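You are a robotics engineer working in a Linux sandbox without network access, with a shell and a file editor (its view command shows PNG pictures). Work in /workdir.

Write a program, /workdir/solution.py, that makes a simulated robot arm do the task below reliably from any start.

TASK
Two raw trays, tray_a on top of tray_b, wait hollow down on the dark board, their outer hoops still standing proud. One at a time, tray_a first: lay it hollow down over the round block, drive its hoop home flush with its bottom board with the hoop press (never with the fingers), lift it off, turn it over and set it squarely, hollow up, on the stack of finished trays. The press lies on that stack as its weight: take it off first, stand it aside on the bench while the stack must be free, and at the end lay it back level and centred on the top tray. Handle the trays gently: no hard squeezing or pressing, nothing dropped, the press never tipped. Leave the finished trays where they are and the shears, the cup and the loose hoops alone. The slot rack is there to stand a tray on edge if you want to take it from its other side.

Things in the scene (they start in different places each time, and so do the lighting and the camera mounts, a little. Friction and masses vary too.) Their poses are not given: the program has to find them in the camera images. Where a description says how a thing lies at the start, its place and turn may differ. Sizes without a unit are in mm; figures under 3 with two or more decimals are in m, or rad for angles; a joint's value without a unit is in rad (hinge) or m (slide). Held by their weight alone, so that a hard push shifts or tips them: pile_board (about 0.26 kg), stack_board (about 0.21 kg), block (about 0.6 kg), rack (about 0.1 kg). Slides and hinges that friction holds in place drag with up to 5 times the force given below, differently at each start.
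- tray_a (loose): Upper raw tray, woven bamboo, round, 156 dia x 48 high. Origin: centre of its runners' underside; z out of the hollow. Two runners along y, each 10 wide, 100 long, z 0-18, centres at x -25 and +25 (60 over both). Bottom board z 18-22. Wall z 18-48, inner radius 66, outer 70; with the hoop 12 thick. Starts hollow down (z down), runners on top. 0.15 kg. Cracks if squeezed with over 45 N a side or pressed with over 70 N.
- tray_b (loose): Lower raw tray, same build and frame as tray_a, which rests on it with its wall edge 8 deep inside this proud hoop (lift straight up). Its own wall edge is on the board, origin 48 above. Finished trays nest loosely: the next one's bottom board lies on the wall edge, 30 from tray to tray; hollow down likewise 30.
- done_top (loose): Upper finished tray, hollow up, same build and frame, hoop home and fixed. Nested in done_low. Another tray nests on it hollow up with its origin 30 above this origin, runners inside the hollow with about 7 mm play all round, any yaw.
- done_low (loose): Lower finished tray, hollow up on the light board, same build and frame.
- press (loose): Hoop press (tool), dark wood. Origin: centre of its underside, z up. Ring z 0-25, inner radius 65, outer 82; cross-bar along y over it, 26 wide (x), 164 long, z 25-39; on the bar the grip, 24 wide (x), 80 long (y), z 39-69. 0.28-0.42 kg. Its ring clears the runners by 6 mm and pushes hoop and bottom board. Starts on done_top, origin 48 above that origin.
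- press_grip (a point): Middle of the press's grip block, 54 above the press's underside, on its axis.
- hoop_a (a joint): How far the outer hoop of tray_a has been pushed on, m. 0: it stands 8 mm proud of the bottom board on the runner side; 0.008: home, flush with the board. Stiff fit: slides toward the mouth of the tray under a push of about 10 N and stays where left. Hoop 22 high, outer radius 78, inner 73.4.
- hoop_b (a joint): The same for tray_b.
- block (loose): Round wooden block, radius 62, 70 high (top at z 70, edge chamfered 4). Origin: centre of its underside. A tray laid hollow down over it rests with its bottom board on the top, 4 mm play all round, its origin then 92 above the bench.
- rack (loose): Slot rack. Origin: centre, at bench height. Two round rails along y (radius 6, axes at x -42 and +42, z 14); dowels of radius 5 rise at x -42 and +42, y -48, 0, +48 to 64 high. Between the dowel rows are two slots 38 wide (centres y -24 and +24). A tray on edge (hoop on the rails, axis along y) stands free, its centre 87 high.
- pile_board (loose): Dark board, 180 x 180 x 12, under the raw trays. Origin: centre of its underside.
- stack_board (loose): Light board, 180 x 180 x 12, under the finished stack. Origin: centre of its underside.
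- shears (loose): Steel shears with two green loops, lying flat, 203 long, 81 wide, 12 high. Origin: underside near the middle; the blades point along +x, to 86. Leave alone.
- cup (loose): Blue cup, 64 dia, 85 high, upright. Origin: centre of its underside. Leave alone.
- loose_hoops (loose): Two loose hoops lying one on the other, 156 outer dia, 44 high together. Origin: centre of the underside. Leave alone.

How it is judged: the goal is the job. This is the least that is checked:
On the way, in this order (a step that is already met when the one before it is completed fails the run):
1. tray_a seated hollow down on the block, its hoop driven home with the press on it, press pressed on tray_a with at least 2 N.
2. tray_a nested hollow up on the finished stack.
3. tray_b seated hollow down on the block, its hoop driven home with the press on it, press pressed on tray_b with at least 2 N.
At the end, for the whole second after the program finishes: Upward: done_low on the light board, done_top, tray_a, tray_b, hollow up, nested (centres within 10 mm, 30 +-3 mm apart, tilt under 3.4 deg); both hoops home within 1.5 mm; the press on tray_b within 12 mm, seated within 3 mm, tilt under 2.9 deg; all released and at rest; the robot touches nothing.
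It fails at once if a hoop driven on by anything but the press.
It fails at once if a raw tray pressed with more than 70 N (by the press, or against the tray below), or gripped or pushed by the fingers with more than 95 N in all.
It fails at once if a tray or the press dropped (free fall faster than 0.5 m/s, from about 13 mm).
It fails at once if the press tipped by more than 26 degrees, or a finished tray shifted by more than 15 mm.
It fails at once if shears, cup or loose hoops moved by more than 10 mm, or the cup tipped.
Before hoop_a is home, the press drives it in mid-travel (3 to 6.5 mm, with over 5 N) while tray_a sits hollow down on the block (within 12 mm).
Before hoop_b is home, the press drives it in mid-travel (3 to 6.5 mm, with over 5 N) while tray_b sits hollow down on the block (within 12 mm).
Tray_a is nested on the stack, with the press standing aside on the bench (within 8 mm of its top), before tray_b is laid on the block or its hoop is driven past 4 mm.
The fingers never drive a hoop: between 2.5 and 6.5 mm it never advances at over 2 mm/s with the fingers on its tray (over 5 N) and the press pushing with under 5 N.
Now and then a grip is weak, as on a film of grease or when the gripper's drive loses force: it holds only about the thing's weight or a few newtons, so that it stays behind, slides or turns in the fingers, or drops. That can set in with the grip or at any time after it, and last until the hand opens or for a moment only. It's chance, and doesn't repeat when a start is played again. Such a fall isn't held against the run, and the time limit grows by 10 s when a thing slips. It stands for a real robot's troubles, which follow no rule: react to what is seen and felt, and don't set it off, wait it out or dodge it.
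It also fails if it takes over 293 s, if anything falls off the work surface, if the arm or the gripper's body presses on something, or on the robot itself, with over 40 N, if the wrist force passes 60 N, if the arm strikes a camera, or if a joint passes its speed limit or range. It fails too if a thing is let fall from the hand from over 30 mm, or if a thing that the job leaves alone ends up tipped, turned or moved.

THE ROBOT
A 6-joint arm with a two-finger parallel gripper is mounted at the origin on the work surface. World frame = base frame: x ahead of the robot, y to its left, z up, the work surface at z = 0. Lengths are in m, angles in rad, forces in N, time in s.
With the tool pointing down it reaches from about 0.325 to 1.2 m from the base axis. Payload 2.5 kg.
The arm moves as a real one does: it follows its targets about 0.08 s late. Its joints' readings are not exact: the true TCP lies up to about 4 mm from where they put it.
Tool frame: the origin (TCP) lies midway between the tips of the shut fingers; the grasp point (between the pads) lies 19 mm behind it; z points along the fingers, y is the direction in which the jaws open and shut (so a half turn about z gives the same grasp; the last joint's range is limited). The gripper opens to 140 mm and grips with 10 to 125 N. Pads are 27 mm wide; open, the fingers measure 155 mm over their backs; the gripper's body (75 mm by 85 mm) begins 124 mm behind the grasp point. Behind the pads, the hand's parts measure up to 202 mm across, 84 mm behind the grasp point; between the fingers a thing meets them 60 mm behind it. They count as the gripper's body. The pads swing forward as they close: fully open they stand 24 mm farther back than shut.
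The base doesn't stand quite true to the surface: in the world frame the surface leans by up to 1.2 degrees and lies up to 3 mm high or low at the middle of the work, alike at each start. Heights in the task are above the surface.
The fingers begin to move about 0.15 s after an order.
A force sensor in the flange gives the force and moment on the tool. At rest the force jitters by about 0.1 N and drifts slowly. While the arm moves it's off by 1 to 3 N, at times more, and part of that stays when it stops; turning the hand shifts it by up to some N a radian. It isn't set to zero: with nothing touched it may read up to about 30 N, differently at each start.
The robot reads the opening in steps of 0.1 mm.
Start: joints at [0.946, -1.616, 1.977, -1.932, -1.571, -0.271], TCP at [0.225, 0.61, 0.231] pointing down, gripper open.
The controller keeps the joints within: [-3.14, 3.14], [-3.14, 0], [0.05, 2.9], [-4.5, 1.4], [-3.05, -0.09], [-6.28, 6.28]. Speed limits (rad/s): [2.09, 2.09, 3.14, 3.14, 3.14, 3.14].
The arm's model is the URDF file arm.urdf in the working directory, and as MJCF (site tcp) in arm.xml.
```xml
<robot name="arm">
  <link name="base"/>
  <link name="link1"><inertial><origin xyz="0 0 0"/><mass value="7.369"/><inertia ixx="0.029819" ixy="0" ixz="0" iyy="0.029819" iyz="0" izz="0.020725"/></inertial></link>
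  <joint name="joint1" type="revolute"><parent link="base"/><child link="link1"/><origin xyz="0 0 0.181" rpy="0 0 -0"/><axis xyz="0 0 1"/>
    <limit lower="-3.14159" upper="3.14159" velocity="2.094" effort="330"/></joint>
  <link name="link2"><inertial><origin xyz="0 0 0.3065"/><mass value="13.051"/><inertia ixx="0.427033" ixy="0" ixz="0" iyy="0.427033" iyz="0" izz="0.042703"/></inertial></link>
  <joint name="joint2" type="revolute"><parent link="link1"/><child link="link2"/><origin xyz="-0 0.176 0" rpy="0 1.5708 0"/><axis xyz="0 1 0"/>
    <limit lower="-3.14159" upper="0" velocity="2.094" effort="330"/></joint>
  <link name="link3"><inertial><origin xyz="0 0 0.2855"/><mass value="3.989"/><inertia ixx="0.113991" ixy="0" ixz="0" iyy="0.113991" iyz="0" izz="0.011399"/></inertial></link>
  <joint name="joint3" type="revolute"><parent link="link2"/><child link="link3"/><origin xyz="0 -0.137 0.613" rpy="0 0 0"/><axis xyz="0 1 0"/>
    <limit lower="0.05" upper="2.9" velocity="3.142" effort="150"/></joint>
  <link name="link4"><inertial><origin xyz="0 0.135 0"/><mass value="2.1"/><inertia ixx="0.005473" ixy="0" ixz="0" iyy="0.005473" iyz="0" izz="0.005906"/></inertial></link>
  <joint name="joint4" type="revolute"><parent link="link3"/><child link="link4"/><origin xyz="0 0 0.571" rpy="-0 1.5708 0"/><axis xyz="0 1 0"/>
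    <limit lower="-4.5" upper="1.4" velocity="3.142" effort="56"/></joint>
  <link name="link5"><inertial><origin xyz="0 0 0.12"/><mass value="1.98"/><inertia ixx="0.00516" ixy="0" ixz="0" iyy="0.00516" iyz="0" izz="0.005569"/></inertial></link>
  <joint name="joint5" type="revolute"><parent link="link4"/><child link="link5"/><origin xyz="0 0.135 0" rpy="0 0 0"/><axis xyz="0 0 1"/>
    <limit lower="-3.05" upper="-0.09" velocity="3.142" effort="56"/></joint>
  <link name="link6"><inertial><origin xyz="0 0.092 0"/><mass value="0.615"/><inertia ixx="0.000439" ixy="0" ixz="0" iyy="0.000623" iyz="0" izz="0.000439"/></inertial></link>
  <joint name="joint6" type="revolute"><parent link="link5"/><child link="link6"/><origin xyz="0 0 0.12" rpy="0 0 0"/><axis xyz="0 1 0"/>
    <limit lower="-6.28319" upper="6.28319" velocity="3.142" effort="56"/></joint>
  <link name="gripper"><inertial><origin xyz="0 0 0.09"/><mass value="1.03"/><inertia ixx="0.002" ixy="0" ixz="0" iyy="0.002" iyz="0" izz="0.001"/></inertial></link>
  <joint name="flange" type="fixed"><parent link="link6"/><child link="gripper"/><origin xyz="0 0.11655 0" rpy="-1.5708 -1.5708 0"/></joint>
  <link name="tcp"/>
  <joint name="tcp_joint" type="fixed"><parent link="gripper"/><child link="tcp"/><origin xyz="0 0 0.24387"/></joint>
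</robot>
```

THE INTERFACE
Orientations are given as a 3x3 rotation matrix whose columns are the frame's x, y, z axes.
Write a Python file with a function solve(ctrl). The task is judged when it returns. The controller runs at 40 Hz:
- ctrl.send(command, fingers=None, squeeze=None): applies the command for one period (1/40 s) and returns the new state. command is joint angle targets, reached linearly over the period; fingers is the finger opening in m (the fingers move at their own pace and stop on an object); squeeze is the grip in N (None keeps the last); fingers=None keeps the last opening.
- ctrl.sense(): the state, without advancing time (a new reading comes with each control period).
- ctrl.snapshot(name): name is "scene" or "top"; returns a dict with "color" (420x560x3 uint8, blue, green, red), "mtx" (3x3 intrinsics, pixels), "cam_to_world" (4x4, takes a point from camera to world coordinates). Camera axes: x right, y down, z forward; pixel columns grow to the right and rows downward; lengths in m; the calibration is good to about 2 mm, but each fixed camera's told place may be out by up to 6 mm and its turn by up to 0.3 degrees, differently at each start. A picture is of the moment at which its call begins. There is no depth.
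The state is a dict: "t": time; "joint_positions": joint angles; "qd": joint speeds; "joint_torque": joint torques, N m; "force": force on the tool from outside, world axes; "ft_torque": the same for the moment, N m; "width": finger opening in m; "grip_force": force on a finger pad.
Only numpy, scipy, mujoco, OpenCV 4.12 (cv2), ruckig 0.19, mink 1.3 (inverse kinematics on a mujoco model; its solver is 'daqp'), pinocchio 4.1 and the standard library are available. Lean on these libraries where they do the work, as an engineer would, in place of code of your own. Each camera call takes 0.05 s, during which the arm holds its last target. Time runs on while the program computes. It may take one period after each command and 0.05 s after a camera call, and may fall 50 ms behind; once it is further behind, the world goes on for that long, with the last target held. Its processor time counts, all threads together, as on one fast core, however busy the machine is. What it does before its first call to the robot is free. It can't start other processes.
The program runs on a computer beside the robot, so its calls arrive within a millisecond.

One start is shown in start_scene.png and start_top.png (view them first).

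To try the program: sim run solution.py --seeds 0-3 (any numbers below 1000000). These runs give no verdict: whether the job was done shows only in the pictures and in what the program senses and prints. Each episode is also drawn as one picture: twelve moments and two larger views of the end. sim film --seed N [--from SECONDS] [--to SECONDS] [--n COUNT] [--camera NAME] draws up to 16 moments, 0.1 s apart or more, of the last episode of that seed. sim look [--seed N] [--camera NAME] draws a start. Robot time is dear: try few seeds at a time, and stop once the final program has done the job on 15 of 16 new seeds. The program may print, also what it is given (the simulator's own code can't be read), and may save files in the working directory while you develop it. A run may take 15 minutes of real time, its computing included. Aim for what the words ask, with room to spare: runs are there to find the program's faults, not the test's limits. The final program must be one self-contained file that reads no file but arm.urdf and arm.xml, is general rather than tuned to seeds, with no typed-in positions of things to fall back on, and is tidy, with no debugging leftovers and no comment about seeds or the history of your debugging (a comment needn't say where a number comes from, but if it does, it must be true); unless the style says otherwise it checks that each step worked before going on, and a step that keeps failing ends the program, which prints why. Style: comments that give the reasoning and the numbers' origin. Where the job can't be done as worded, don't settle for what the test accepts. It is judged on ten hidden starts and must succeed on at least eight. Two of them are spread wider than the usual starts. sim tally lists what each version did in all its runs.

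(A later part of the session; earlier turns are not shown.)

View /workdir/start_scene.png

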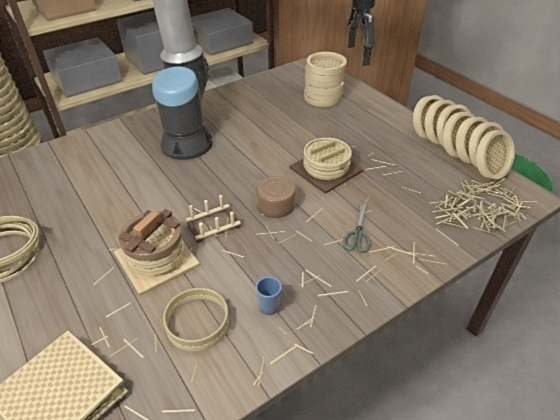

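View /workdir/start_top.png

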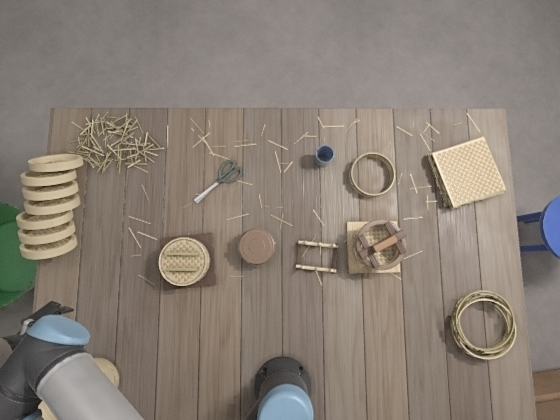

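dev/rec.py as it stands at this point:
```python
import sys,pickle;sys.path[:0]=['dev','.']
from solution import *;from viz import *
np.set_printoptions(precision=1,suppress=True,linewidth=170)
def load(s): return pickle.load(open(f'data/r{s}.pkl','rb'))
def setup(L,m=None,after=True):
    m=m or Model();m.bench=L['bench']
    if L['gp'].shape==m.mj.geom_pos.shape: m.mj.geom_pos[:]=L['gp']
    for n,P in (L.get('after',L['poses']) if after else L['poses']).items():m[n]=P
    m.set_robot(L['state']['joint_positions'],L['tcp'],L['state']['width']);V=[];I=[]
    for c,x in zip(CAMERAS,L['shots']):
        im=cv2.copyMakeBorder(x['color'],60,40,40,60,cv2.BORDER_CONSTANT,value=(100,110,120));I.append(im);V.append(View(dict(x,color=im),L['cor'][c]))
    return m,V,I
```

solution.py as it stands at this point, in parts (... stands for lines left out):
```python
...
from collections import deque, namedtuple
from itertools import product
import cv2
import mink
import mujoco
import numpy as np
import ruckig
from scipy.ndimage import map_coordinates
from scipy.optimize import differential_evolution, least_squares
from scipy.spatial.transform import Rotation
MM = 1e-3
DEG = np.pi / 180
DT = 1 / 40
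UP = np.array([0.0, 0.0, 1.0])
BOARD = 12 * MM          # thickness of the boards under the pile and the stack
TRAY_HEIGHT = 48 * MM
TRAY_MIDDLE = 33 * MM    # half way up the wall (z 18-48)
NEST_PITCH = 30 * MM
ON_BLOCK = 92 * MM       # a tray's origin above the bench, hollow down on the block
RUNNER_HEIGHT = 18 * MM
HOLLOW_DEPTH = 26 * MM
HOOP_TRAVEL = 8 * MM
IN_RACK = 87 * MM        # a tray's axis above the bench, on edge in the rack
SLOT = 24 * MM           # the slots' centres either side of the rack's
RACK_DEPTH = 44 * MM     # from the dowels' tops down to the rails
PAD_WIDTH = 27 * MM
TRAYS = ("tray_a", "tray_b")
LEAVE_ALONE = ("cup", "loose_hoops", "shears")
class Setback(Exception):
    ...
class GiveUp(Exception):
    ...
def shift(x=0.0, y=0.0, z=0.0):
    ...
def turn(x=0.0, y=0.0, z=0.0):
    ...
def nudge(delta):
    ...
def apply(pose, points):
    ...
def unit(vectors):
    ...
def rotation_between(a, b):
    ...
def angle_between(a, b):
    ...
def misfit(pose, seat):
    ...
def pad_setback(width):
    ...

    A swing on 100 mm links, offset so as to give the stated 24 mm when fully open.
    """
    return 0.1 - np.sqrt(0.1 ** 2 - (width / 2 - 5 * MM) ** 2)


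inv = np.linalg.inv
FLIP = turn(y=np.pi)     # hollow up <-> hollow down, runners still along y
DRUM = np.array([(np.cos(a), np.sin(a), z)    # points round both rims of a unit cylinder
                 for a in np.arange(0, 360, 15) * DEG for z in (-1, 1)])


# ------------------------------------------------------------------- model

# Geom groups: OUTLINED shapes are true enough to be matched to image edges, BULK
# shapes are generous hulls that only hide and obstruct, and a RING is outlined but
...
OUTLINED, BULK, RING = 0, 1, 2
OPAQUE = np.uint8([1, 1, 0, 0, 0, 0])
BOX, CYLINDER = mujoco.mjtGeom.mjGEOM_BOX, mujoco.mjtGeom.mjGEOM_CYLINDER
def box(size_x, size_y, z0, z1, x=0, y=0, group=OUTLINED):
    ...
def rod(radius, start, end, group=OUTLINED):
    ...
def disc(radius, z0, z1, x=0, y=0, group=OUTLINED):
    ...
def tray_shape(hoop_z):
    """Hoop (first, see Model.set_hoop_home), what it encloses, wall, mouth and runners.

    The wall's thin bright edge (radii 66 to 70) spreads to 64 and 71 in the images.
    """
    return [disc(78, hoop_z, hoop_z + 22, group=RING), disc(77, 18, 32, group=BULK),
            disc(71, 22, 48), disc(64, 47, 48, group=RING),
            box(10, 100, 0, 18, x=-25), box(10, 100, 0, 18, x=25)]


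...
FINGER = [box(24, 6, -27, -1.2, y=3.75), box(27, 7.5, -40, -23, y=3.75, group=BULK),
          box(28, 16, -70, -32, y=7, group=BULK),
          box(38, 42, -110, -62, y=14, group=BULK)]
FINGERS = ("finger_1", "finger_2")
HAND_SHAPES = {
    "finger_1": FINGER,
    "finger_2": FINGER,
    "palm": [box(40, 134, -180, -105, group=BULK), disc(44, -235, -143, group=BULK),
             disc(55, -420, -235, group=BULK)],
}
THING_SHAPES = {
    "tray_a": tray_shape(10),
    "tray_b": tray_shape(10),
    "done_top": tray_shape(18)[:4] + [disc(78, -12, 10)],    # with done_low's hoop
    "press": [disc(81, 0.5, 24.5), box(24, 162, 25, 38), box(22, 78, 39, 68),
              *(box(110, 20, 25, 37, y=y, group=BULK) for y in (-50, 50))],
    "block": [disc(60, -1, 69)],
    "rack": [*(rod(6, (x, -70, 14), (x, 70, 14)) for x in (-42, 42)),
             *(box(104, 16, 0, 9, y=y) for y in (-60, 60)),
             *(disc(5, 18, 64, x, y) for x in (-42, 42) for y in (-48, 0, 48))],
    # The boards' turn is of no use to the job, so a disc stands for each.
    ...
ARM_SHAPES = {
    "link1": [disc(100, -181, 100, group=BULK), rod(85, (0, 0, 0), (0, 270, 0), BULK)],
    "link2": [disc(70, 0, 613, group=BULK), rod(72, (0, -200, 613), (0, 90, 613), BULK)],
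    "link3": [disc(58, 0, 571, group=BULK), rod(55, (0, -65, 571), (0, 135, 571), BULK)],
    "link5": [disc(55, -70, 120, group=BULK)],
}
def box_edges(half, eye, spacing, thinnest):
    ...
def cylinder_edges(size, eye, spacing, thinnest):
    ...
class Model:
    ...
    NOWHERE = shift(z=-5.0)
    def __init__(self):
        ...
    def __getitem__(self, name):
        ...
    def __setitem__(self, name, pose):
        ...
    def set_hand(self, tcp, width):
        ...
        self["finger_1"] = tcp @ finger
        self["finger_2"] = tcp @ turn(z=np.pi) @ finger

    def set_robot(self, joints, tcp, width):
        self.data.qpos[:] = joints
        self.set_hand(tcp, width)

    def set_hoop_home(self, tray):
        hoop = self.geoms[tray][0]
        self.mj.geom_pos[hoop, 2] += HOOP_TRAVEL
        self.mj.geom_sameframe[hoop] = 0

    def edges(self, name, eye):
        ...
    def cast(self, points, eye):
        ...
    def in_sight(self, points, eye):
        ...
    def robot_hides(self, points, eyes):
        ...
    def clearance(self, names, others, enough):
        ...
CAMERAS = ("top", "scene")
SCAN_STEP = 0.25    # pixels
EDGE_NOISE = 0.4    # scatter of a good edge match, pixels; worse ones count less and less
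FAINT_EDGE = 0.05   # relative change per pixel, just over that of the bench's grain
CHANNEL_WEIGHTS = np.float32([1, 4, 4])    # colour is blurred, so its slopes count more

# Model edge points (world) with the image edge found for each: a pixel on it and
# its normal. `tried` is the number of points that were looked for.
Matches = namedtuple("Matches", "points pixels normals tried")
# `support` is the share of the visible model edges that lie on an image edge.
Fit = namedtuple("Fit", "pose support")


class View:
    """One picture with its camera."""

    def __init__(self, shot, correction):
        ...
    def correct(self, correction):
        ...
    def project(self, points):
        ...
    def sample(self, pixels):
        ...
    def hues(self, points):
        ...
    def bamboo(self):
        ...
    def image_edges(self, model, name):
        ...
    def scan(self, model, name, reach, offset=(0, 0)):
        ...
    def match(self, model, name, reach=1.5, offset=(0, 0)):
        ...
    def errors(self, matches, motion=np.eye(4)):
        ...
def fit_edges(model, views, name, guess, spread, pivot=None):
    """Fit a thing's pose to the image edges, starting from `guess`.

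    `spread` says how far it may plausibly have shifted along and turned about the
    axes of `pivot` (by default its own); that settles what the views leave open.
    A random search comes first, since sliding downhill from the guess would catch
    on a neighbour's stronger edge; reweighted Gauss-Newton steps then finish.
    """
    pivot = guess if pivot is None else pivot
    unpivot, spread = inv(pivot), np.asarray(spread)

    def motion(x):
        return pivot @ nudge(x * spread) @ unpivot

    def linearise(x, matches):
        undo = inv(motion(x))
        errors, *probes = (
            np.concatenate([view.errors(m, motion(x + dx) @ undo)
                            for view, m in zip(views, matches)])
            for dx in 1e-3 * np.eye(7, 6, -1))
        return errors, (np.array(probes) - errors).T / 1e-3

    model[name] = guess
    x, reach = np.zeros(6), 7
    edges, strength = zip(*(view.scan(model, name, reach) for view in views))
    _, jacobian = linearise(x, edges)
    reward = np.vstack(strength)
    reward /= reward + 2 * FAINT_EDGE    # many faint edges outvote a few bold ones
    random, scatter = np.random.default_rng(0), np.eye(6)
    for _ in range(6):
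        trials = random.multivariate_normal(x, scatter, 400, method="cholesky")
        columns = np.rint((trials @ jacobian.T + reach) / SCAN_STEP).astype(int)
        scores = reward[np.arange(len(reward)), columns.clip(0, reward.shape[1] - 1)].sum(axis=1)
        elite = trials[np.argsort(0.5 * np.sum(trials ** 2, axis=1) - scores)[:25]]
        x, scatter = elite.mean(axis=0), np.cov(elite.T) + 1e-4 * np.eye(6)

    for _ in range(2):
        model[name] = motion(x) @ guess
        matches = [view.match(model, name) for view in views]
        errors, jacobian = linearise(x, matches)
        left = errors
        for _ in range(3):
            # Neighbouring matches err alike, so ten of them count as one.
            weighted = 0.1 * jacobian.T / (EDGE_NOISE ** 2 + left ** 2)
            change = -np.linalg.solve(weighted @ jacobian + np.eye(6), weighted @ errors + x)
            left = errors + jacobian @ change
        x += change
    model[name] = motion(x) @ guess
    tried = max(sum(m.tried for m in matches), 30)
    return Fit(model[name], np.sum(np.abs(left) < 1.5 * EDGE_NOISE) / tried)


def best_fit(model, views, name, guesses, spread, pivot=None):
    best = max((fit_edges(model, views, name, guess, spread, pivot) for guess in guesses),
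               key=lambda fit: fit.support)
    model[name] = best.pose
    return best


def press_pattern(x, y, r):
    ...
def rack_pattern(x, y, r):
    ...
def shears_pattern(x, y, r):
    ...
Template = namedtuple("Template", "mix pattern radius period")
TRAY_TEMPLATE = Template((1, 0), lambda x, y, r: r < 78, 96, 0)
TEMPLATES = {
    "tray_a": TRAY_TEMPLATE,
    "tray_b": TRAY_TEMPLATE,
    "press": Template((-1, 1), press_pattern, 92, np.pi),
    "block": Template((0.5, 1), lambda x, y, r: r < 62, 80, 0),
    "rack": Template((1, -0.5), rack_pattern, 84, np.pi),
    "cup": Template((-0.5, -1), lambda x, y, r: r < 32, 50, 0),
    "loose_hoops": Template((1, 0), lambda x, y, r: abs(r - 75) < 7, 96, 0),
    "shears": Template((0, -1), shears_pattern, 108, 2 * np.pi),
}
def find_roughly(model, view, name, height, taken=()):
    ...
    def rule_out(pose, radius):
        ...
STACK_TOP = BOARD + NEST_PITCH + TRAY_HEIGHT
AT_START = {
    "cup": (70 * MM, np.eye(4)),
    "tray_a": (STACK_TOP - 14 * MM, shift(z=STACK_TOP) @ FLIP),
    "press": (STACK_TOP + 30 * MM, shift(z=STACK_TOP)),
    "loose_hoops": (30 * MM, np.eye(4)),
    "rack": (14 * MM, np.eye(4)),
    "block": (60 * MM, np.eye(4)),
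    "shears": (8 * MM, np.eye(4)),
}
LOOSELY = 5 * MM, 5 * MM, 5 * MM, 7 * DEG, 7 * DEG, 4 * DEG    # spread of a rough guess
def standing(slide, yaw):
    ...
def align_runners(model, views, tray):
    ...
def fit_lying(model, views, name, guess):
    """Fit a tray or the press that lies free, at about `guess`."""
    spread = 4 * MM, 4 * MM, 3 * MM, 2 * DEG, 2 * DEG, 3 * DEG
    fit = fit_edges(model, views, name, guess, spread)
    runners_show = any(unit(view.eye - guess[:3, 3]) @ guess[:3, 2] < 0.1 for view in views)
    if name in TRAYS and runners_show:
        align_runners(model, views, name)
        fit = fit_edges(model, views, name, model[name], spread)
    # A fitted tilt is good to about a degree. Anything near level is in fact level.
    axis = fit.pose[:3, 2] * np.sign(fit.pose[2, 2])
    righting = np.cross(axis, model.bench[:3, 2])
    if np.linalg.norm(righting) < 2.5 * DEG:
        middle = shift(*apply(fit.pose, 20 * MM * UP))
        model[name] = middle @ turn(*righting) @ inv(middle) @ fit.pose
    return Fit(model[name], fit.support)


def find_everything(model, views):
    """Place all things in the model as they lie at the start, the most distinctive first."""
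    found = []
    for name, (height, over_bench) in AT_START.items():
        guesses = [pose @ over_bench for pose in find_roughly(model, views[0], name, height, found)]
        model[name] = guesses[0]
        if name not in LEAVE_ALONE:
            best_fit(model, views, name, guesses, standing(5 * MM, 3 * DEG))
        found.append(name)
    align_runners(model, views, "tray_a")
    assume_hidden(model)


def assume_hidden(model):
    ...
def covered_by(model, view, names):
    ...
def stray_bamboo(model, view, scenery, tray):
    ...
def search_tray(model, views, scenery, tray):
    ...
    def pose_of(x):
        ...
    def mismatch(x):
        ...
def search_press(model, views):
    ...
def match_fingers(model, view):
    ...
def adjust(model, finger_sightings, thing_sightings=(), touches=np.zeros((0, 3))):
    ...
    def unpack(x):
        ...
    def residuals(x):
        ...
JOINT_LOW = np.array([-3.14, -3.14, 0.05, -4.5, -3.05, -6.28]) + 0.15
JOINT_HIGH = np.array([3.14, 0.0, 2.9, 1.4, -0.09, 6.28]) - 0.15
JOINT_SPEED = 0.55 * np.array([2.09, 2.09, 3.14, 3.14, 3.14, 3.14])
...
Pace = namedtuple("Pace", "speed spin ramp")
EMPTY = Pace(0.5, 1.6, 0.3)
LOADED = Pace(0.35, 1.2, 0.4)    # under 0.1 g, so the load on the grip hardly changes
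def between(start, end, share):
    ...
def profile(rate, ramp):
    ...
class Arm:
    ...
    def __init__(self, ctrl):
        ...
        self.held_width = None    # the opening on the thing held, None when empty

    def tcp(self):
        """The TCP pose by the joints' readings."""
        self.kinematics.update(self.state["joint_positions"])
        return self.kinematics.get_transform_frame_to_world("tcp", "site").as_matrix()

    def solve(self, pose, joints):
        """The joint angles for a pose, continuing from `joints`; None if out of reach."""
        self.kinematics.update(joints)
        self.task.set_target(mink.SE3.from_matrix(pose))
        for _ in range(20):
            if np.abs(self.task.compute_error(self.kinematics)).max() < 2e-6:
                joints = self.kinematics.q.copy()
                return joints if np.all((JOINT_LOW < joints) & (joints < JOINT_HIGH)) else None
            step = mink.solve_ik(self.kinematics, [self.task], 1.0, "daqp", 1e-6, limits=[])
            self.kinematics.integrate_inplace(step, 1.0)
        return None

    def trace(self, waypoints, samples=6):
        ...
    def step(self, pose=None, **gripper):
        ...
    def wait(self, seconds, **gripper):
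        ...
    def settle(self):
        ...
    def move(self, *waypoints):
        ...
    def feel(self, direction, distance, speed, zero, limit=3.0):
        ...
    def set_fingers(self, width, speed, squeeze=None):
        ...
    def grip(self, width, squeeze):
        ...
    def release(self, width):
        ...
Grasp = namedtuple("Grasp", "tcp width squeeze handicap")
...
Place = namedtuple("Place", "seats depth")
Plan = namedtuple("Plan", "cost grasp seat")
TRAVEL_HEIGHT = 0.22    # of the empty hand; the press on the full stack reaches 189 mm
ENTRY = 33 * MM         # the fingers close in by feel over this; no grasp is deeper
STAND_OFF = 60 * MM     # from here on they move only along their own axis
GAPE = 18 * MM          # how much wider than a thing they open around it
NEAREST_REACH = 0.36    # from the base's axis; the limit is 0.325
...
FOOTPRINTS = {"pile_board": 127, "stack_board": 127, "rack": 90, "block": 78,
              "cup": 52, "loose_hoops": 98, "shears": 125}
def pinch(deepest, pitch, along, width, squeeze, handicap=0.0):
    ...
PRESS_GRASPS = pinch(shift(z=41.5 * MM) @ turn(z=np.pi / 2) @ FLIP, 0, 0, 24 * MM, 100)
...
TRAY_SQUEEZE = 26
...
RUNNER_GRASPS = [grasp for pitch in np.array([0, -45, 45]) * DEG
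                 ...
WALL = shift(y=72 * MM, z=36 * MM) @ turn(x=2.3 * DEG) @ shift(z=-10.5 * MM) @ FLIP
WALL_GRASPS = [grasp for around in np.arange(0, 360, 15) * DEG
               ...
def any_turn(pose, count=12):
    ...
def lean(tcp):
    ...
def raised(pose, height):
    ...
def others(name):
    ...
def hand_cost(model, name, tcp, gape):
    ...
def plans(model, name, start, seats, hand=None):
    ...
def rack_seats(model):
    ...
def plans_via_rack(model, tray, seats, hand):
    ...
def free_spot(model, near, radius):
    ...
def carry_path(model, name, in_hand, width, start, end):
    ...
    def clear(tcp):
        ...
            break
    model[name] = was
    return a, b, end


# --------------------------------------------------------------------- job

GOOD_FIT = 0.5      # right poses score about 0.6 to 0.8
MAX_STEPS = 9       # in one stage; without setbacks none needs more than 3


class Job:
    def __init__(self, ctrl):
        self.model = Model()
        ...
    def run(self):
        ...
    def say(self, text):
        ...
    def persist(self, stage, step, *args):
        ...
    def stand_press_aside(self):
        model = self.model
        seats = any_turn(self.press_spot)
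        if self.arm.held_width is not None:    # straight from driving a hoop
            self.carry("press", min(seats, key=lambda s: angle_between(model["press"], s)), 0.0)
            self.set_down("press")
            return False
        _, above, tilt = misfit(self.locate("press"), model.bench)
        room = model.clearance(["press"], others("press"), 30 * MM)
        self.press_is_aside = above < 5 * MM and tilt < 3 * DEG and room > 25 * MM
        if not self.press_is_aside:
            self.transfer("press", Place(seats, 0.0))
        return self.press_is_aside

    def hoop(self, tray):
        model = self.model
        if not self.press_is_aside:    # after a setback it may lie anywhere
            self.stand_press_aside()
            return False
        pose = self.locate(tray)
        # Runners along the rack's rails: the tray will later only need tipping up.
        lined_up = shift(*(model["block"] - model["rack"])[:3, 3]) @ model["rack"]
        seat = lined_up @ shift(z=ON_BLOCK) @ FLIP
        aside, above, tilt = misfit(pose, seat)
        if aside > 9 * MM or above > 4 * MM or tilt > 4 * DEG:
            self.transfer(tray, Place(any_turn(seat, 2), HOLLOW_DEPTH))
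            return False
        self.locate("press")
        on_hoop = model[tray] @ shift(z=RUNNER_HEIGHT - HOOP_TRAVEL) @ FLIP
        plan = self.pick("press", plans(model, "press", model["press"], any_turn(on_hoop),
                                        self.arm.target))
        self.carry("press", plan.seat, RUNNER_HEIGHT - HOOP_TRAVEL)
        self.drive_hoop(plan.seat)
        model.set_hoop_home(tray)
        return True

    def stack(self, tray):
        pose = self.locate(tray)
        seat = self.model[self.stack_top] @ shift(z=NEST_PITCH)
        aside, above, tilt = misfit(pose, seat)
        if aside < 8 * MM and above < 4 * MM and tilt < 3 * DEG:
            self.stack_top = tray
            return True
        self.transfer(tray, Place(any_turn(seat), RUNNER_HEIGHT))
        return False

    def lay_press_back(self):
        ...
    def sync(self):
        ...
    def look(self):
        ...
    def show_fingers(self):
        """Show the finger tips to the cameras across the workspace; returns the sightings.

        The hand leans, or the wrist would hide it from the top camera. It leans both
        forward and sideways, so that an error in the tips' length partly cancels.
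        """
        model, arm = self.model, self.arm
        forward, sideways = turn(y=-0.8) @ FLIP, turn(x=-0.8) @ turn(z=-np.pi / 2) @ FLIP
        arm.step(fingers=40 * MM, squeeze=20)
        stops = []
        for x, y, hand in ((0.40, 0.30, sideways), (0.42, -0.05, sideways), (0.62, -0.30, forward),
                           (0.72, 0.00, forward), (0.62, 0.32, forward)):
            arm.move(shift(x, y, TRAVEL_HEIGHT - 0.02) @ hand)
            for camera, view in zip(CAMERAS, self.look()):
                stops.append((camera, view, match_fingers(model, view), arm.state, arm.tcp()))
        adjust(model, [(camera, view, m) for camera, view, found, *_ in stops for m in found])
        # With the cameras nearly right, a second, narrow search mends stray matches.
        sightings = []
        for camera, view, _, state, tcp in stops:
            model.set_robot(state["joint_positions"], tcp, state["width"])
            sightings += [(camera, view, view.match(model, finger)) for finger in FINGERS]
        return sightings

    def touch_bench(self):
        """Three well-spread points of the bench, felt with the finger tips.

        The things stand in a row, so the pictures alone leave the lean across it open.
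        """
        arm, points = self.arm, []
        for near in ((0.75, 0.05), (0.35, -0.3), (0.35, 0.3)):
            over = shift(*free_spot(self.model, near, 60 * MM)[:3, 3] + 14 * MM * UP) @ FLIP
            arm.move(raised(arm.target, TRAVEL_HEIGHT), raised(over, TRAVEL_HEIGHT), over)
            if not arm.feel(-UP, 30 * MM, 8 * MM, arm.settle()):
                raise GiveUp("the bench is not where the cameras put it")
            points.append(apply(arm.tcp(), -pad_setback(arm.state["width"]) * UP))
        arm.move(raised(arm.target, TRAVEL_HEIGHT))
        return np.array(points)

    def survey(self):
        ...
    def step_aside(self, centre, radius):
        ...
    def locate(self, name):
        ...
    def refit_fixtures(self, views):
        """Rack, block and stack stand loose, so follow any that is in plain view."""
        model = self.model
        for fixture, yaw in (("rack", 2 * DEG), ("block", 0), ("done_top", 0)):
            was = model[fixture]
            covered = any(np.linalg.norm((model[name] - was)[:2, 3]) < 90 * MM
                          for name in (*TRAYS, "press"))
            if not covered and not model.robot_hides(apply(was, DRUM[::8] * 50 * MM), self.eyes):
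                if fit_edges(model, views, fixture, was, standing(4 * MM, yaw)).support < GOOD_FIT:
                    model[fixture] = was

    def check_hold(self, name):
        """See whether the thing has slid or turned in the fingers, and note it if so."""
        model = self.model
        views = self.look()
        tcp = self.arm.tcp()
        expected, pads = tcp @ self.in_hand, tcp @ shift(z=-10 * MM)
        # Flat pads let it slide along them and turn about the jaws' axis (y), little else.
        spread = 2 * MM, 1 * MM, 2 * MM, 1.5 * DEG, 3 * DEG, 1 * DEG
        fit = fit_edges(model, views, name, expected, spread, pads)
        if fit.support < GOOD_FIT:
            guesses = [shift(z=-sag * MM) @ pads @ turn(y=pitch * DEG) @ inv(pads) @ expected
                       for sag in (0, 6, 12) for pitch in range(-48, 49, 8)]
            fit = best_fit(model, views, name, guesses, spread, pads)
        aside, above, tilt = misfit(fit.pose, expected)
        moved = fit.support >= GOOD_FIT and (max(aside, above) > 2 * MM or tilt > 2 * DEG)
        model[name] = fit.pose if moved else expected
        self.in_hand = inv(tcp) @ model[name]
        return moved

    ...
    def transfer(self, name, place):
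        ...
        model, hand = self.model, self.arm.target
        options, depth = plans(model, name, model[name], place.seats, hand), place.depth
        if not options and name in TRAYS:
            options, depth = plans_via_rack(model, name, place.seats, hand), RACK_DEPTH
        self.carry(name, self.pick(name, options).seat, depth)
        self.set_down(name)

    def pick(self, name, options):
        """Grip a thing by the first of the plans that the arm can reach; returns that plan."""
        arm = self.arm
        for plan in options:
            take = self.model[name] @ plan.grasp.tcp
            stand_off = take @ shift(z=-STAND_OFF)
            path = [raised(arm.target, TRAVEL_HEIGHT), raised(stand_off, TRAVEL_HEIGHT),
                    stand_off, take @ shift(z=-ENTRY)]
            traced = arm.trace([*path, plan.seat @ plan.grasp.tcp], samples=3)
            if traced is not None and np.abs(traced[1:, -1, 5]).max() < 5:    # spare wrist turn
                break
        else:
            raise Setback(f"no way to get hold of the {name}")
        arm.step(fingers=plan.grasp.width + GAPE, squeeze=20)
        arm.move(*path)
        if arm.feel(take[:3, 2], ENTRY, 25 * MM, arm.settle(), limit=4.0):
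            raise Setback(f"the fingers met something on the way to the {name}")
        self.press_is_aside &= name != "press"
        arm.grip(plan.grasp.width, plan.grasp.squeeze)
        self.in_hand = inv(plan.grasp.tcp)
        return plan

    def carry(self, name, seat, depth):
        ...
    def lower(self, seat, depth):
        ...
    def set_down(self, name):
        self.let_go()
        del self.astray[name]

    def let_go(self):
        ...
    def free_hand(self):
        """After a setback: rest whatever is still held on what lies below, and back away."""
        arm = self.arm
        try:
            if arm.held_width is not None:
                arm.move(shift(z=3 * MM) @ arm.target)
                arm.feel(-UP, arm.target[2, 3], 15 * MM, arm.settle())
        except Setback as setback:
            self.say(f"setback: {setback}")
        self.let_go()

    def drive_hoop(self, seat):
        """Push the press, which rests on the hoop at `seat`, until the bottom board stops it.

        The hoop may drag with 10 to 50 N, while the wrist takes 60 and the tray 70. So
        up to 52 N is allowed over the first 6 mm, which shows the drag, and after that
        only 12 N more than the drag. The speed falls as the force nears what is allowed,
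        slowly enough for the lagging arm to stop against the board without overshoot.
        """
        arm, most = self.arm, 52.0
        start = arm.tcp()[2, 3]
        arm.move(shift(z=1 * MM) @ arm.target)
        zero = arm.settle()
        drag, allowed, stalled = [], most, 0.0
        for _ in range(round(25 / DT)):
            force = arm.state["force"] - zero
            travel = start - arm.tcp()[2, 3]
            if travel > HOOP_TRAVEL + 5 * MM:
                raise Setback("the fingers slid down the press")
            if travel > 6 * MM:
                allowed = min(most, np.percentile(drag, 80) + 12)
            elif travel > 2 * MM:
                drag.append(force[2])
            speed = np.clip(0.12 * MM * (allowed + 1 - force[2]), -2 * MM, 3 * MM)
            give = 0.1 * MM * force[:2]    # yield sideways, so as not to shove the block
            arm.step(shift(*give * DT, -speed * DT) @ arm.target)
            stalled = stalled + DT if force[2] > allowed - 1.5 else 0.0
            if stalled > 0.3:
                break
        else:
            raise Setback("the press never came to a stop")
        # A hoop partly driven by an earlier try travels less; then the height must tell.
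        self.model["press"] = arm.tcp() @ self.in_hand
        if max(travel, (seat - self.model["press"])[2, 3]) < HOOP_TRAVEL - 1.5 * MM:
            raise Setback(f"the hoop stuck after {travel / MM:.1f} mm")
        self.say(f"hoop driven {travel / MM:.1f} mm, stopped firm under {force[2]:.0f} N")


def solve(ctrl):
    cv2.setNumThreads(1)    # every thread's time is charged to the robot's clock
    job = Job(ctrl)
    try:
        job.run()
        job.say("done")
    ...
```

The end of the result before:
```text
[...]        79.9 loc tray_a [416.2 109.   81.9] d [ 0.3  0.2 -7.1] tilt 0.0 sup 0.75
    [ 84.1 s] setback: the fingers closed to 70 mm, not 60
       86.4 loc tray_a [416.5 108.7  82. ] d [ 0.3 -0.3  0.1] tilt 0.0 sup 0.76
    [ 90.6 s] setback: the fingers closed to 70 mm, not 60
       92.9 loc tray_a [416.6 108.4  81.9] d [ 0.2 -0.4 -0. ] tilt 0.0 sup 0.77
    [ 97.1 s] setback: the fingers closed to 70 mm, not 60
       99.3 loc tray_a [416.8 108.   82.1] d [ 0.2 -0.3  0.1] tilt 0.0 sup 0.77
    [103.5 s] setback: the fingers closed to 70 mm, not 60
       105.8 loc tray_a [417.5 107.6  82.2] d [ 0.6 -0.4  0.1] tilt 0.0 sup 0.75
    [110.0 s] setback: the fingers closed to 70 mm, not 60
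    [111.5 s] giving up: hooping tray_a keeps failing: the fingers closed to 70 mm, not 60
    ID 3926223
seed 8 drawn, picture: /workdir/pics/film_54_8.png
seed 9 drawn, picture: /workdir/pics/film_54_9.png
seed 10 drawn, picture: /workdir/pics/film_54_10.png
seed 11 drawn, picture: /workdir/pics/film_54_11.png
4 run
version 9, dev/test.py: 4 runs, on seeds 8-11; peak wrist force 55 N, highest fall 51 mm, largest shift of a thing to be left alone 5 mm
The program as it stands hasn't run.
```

```bash
cd /workdir; cat > dev/t6.py <<'E'
from rec import *
L=load(10)['looks'][-1];m,V,I=setup(L)
seat=shift(*(m['block']-m['rack'])[:3,3])@m['rack']@shift(z=ON_BLOCK)@FLIP
for P in(m['tray_a'],seat):
  for g in RUNNER_GRASPS[::2]:
    print(hand_cost(m,'tray_a',P@g.tcp,.078),[(o,round(m.clearance(HAND_SHAPES,[o],.025)*1e3,1)) for o in others('tray_a')])
print([angle_between(m['tray_a'],s)/DEG for s in any_turn(seat,2)],L['state']['joint_positions'],np.linalg.det(m['tray_a']),np.linalg.det(seat),len(plans(m,'tray_a',m['tray_a'],any_turn(seat,2))))
t=[]
for L in load(9)['looks']:
    if 90<L['t']<107:
        m,V,I=setup(L);n='tray_a';print(L['t'],(inv(m['rack'])@m[n])[:3].ravel()*100);t+=[overlay(m,v,i,[n,'rack'],m[n][:3,3]-.02*UP,55,4) for v,i in zip(V,I)]
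sheet(t,4)
E
python3 dev/t6.py
```

View /workdir/pics/z.png

```text
0.8733202670281489 [('tray_b', 20.3), ('done_top', 25.0), ('press', 25.0), ('block', 25.0), ('rack', 25.0), ('pile_board', 25.0), ('stack_board', 25.0), ('cup', 25.0), ('loose_hoops', 25.0), ('shears', 25.0)]
1.664252110191504 [('tray_b', 20.3), ('done_top', 25.0), ('press', 25.0), ('block', 25.0), ('rack', 25.0), ('pile_board', 25.0), ('stack_board', 25.0), ('cup', 25.0), ('loose_hoops', 25.0), ('shears', 25.0)]
1.631176311028483 [('tray_b', 20.3), ('done_top', 25.0), ('press', 25.0), ('block', 25.0), ('rack', 25.0), ('pile_board', 25.0), ('stack_board', 25.0), ('cup', 25.0), ('loose_hoops', 25.0), ('shears', 25.0)]
2.06638634880861 [('tray_b', 25.0), ('done_top', 25.0), ('press', 25.0), ('block', 12.5), ('rack', 25.0), ('pile_board', 25.0), ('stack_board', 25.0), ('cup', 25.0), ('loose_hoops', 25.0), ('shears', 25.0)]
2.8520423133092243 [('tray_b', 25.0), ('done_top', 25.0), ('press', 25.0), ('block', 12.4), ('rack', 25.0), ('pile_board', 25.0), ('stack_board', 25.0), ('cup', 25.0), ('loose_hoops', 25.0), ('shears', 25.0)]
2.8674764030198516 [('tray_b', 25.0), ('done_top', 25.0), ('press', 25.0), ('block', 12.4), ('rack', 25.0), ('pile_board', 25.0), ('stack_board', 25.0), ('cup', 25.0), ('loose_hoops', 25.0), ('shears', 25.0)]
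[np.float64(178.99489675759156), np.float64(1.005103242423669)] [ 0.  -1.6  1.1 -1.1 -1.6 -4.7] 1.000000000000002 1.000000000000001 6
92.1583 [ 99.9  -2.   -4.1  -5.2  -2.7 -98.1 -19.4  -7.9  -3.7  19.5 -98.    9.4]
101.5667 [ 100.     1.    -1.1   -0.1   -1.1    0.2 -100.     0.8   -1.   100.     0.2   15.3]
102.1667 [ 100.    -0.     0.    -0.1    0.     0.  -100.     1.     0.   100.     0.    15.3]
103.6667 [100.   -0.3   1.4   0.    1.4  -6.5 -99.8   0.6   0.4  99.8  -6.5  14.2]
105.425 [ 100.    -0.    -0.    -0.1   -0.    -0.  -100.     1.     0.   100.    -0.    15.3]
```

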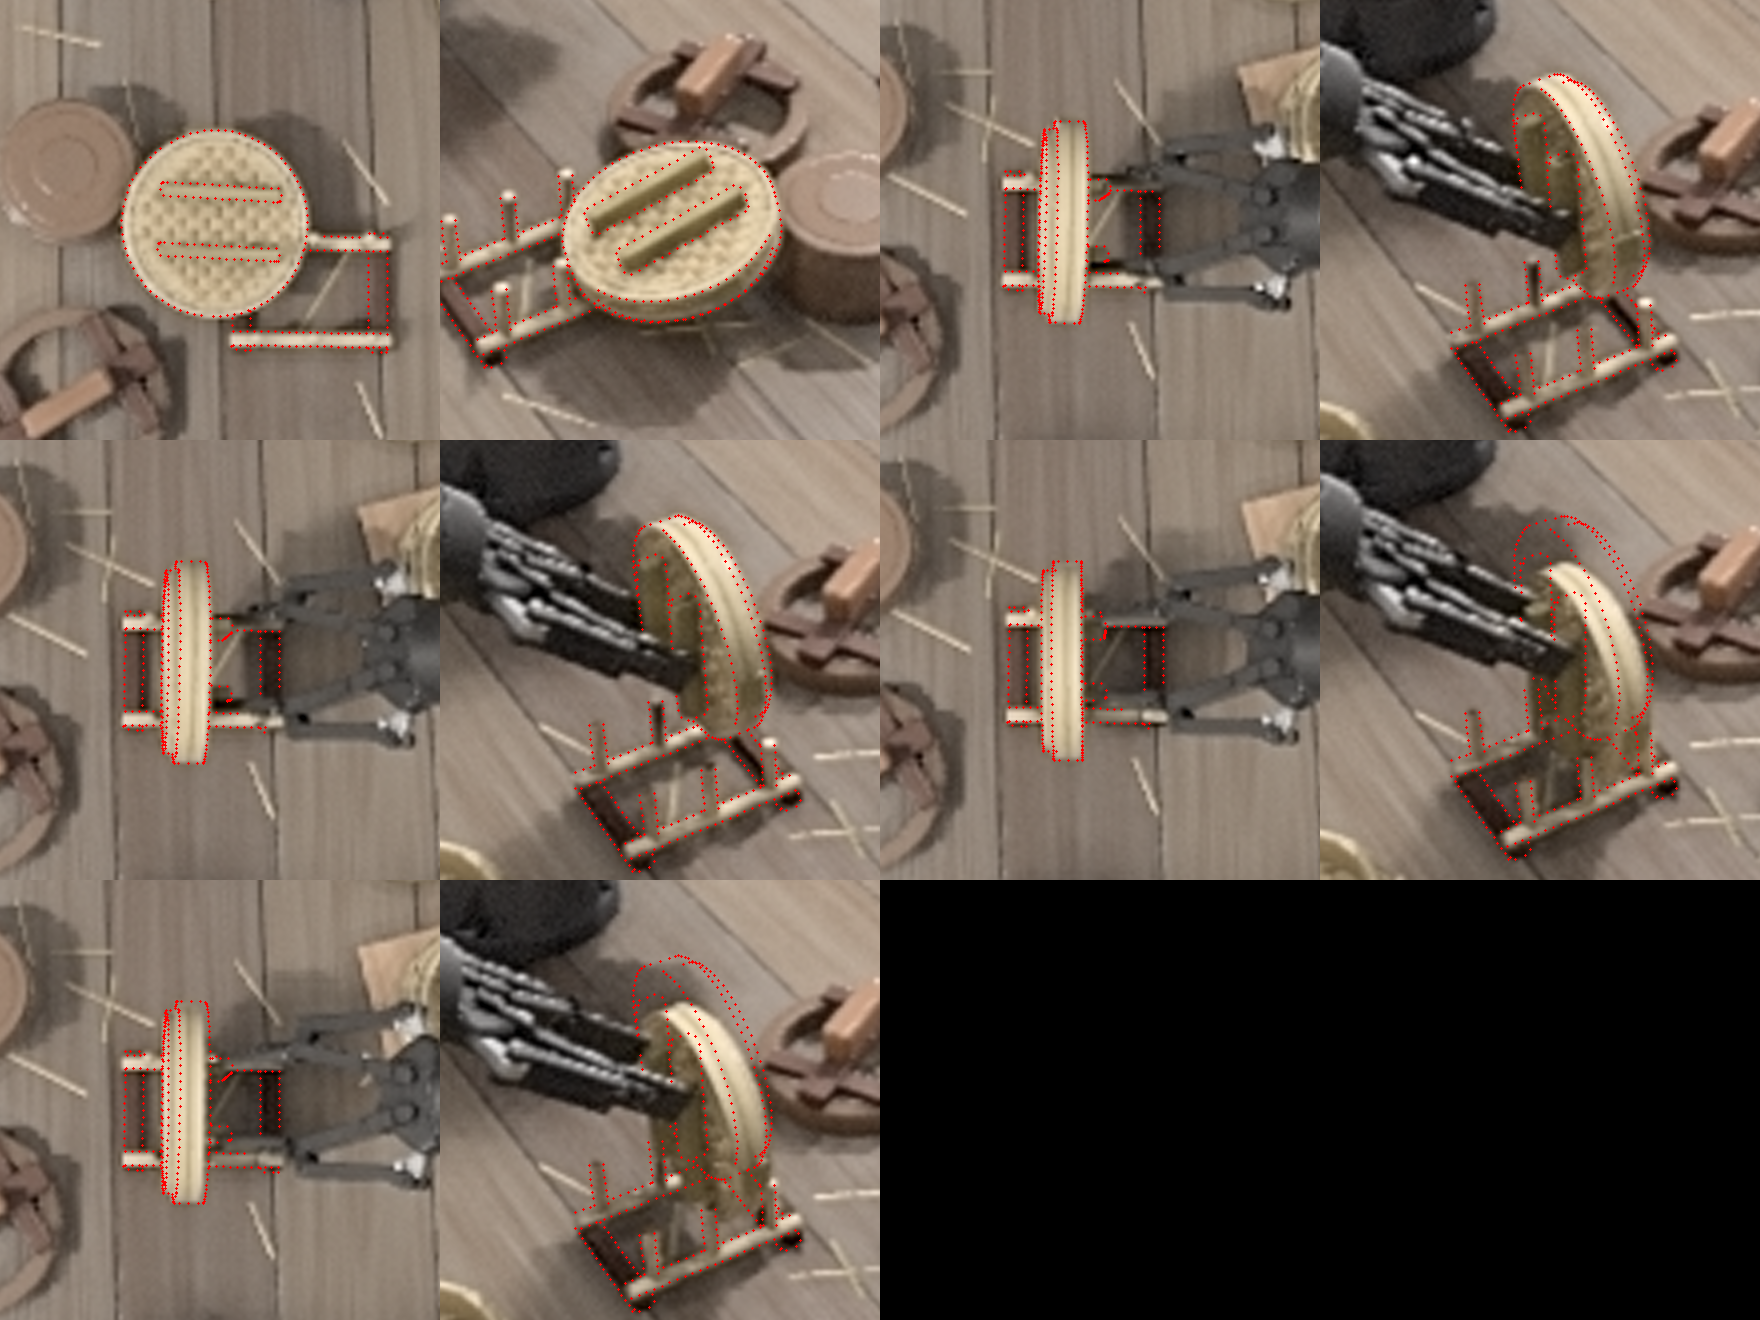

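```bash
cd /workdir; python3 - <<'E'
def cut(a,b,new):
    global s
    i=s.index(a);j=s.index(b,i);s=s[:i]+new+s[j:]
def rep(a,b):
    global s
    assert a in s,a
    s=s.replace(a,b)
p='src/a_model.py';s=open(p).read()
cut("    def set_hoop_home","    def edges",'''    def set_hoop(self, tray, travel):
        hoop = self.geoms[tray][0]
        self.mj.geom_pos[hoop, 2] = 21 * MM + np.clip(travel, 0, HOOP_TRAVEL)    # proud: z 10-32
        self.mj.geom_sameframe[hoop] = 0

''')
rep("Model.set_hoop_home","Model.set_hoop")
rep("still along y\n","still along y\nDOWN = turn(x=np.pi)     # the hand pointing down with its last joint in mid-range\n")
open(p,'w').write(s)

p='src/b_vision.py';s=open(p).read()
rep("# `support` is the share of the visible model edges that lie on an image edge.","# `support` is the share of the visible model edges that lie on an image edge, in the\n# view where it is least: a pose wrong along one line of sight still suits that camera.")
cut("    tried = max(sum(m.tried","def best_fit",'''    shares = [np.sum(np.abs(errors) < 1.5 * EDGE_NOISE) / m.tried
              for m, errors in zip(matches, np.split(left, [len(matches[0].points)]))
              if m.tried >= 50]    # a mere glimpse says nothing
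    return Fit(model[name], min(shares, default=0.0))


''')
cut("    # A fitted tilt is good","def find_everything",'''    # A fit is good to about 1 degree and 2 mm. So what looks nearly level is level, and
    # then a height near the one guessed is that height, which is known from touch.
    axis = fit.pose[:3, 2] * np.sign(fit.pose[2, 2])
    righting = np.cross(axis, model.bench[:3, 2])
    if np.linalg.norm(righting) < 2.5 * DEG:
        middle = shift(*apply(fit.pose, 20 * MM * UP))
        level = middle @ turn(*righting) @ inv(middle) @ fit.pose
        rise = (guess - level)[2, 3]
        fit_edges(model, views, name, shift(z=rise if abs(rise) < 4 * MM else 0) @ level,
                  standing(2 * MM, 2 * DEG))
    return Fit(model[name], fit.support)


''')
open(p,'w').write(s)

p='src/d_job.py';s=open(p).read()
rep("turn(y=-0.8) @ FLIP, turn(x=-0.8) @ turn(z=-np.pi / 2) @ FLIP","turn(y=-0.8) @ DOWN, turn(x=-0.8) @ turn(z=np.pi / 2) @ DOWN")
rep("14 * MM * UP) @ FLIP","14 * MM * UP) @ DOWN")
rep('''        aside, above, tilt = misfit(pose, seat)
        if aside > 9 * MM or above > 4 * MM or tilt > 4 * DEG:''','''        aside, _, tilt = misfit(pose, seat)
        above = (pose - seat)[2, 3]    # it looks too low if a fall has pushed its hoop on
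        if aside > 9 * MM or above > 5 * MM or tilt > 4 * DEG:''')
rep('''        self.locate("press")
        on_hoop''','''        model[tray] = shift(z=-above) @ pose
        self.locate("press")
        on_hoop''')
rep('''        self.drive_hoop(plan.seat)
        model.set_hoop_home(tray)
''','''        self.drive_hoop(tray, plan.seat)
''')
rep('''                if fit_edges(model, views, fixture, was, standing(4 * MM, yaw)).support < GOOD_FIT:
                    model[fixture] = was
''','''                unmoved = fit_edges(model, views, fixture, was, standing(0, 0))
                moved = fit_edges(model, views, fixture, was, standing(4 * MM, yaw))
                if moved.support < max(GOOD_FIT, unmoved.support + 0.03):
                    model[fixture] = was
''')
cut("        if fit.support < GOOD_FIT:\n            guesses = [shift(z=-sag","        aside, above, tilt = misfit(fit.pose, expected)",'''        if fit.support < SURE_FIT:
            downhill = unit(tcp[2, 1] * tcp[:3, 1] - UP)
            guesses = [shift(*sag * MM * downhill) @ pads @ turn(y=pitch * DEG) @ inv(pads) @ expected
                       for sag in range(0, 49, 8) for pitch in range(-40, 41, 8)]
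            fit = best_fit(model, views, name, [fit.pose, *guesses], spread, pads)
''')
cut("        for plan in options:\n            take","        arm.step(fingers=plan",'''        for plan in options:
            take = self.model[name] @ plan.grasp.tcp
            path = self.way_in(take, plan.seat @ plan.grasp.tcp)
            if path:
                break
        else:
            raise Setback(f"no way to get hold of the {name}")
''')
rep("    def pick(self",'''    def way_in(self, take, leave):
        """Waypoints up to the grasp `take` from which `leave` is in reach too, or None."""
        stand_off = take @ shift(z=-STAND_OFF)
        start, over = raised(self.arm.target, TRAVEL_HEIGHT), raised(stand_off, TRAVEL_HEIGHT)
        detours = [[]]
        if angle_between(start, over) > 80 * DEG:    # the other way round, to unwind the wrist
            halfway = between(start, over, 0.5)
            detours.append([halfway @ turn(z=np.pi)])
        for detour in detours:
            path = [start, *detour, over, stand_off, take @ shift(z=-ENTRY)]
            traced = self.arm.trace([*path, leave], samples=3)
            if traced is not None and np.abs(traced[-2:, -1, 5]).max() < 5:    # of 6.28
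                return path
        return None

    def pick(self''')
rep('''        self.let_go()
        del self.astray[name]
''','''        self.let_go()
        _, self.model[name] = self.astray.pop(name)
''')
rep("def drive_hoop(self, seat)","def drive_hoop(self, tray, seat)")
cut("        arm, most = self.arm, 52.0","def solve(",'''        arm, most = self.arm, 52.0
        # A hoop that is partly driven already is met below the seat.
        proud = max(arm.tcp()[2, 3], (seat @ inv(self.in_hand))[2, 3])
        arm.move(shift(z=1 * MM) @ arm.target)
        zero = arm.settle()
        drag, allowed, stalled = [10.0], most, 0.0
        for _ in range(round(25 / DT)):
            force = arm.state["force"] - zero
            push, travel = np.linalg.norm(force), proud - arm.tcp()[2, 3]
            self.model.set_hoop(tray, travel)
            if travel > HOOP_TRAVEL + 5 * MM:
                raise Setback("the fingers slid down the press")
            if travel > 6 * MM:
                allowed = min(most, np.percentile(drag, 80) + 12)
            elif push > 8:
                drag.append(push)
            speed = np.clip(0.12 * MM * (allowed + 1 - push), -2 * MM, 3 * MM)
            give = 0.1 * MM * force[:2]    # yield sideways, so as not to shove the block
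            arm.step(shift(*give * DT, -speed * DT) @ arm.target)
            stalled = stalled + DT if push > allowed - 1.5 else 0.0
            if stalled > 0.3:
                break
        else:
            raise Setback("the press never came to a stop")
        if travel < HOOP_TRAVEL - 1.5 * MM:
            raise Setback(f"the hoop stuck after {travel / MM:.1f} mm")
        self.model.set_hoop(tray, HOOP_TRAVEL)
        self.model["press"] = arm.tcp() @ self.in_hand
        self.say(f"hoop driven {travel / MM:.1f} mm, stopped firm under {push:.0f} N")


''')
rep("GOOD_FIT = 0.5      # right poses score about 0.6 to 0.8","GOOD_FIT = 0.42\nSURE_FIT = 0.52")
open(p,'w').write(s)
E
cat src/*.py > solution.py; cat > dev/t7.py <<'E'
from rec import *
from multiprocessing import Pool
import collections
cv2.setNumThreads(1)
def f(s):
    out=[];rng=np.random.default_rng(s)
    for L in load(s)['looks']:
        if 'name' not in L:continue
        n=L['name'];m=Model()
        if L['gp'].shape!=m.mj.geom_pos.shape and n in TRAYS and L['after'][n][2,2]<-.5:continue
        if L['gp'].shape!=m.mj.geom_pos.shape and n in TRAYS:m.set_hoop(n,.008)
        m,V,I=setup(L,m);P=m[n];sp=(.003,.003,.003,.03,.03,.04)
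        k=(n[:4],int(round(P[2,2])),bool(L['state']['grip_force']>1))
        g=fit_edges(m,V,n,P,sp).support;b=[]
        for d in([0,0,.022],[0,0,-.03],unit(rng.normal(size=3))*.03):
            x=fit_edges(m,V,n,shift(*d)@P,sp)
            if np.linalg.norm((x.pose-P)[:3,3])>.008:b.append(x.support)
        out.append((k,g,max(b)))
    return out
D=collections.defaultdict(list)
with Pool(4) as p:
    for o in p.map(f,range(1,12)):
        for k,g,b in o:D[k].append((g,b))
for k,v in D.items():v=np.array(v)*100;print(k,len(v),'good',np.sort(v[:,0])[:4],np.median(v[:,0]).round(),'bad',np.median(v[:,1]).round(),np.sort(v[:,1])[-3:])
E
OMP_NUM_THREADS=1 python3 dev/t7.py
```

```text
('pres', 1, False) 85 good [53.4 54.  54.1 54.4] 69.0 bad 45.0 [54.2 59.5 66.4]
('pres', 1, True) 66 good [56.7 57.8 59.3 60.1] 74.0 bad 48.0 [76.8 80.  81.7]
('tray', 0, True) 41 good [32.9 35.1 35.7 36.8] 66.0 bad 42.0 [55.1 58.8 63.6]
('tray', 0, False) 18 good [56.3 59.8 60.3 61.2] 65.0 bad 41.0 [43.7 44.  44.9]
('tray', 1, True) 33 good [63.  63.3 64.  64.8] 69.0 bad 45.0 [53.1 54.  56.3]
('tray', 1, False) 18 good [61.1 63.8 64.6 65.8] 68.0 bad 46.0 [50.6 52.  53.7]
('tray', -1, False) 30 good [61.5 62.1 62.7 62.7] 67.0 bad 50.0 [54.9 55.2 55.6]
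('tray', -1, True) 9 good [64.5 69.5 69.8 71.5] 72.0 bad 49.0 [54.1 54.1 56.2]
```

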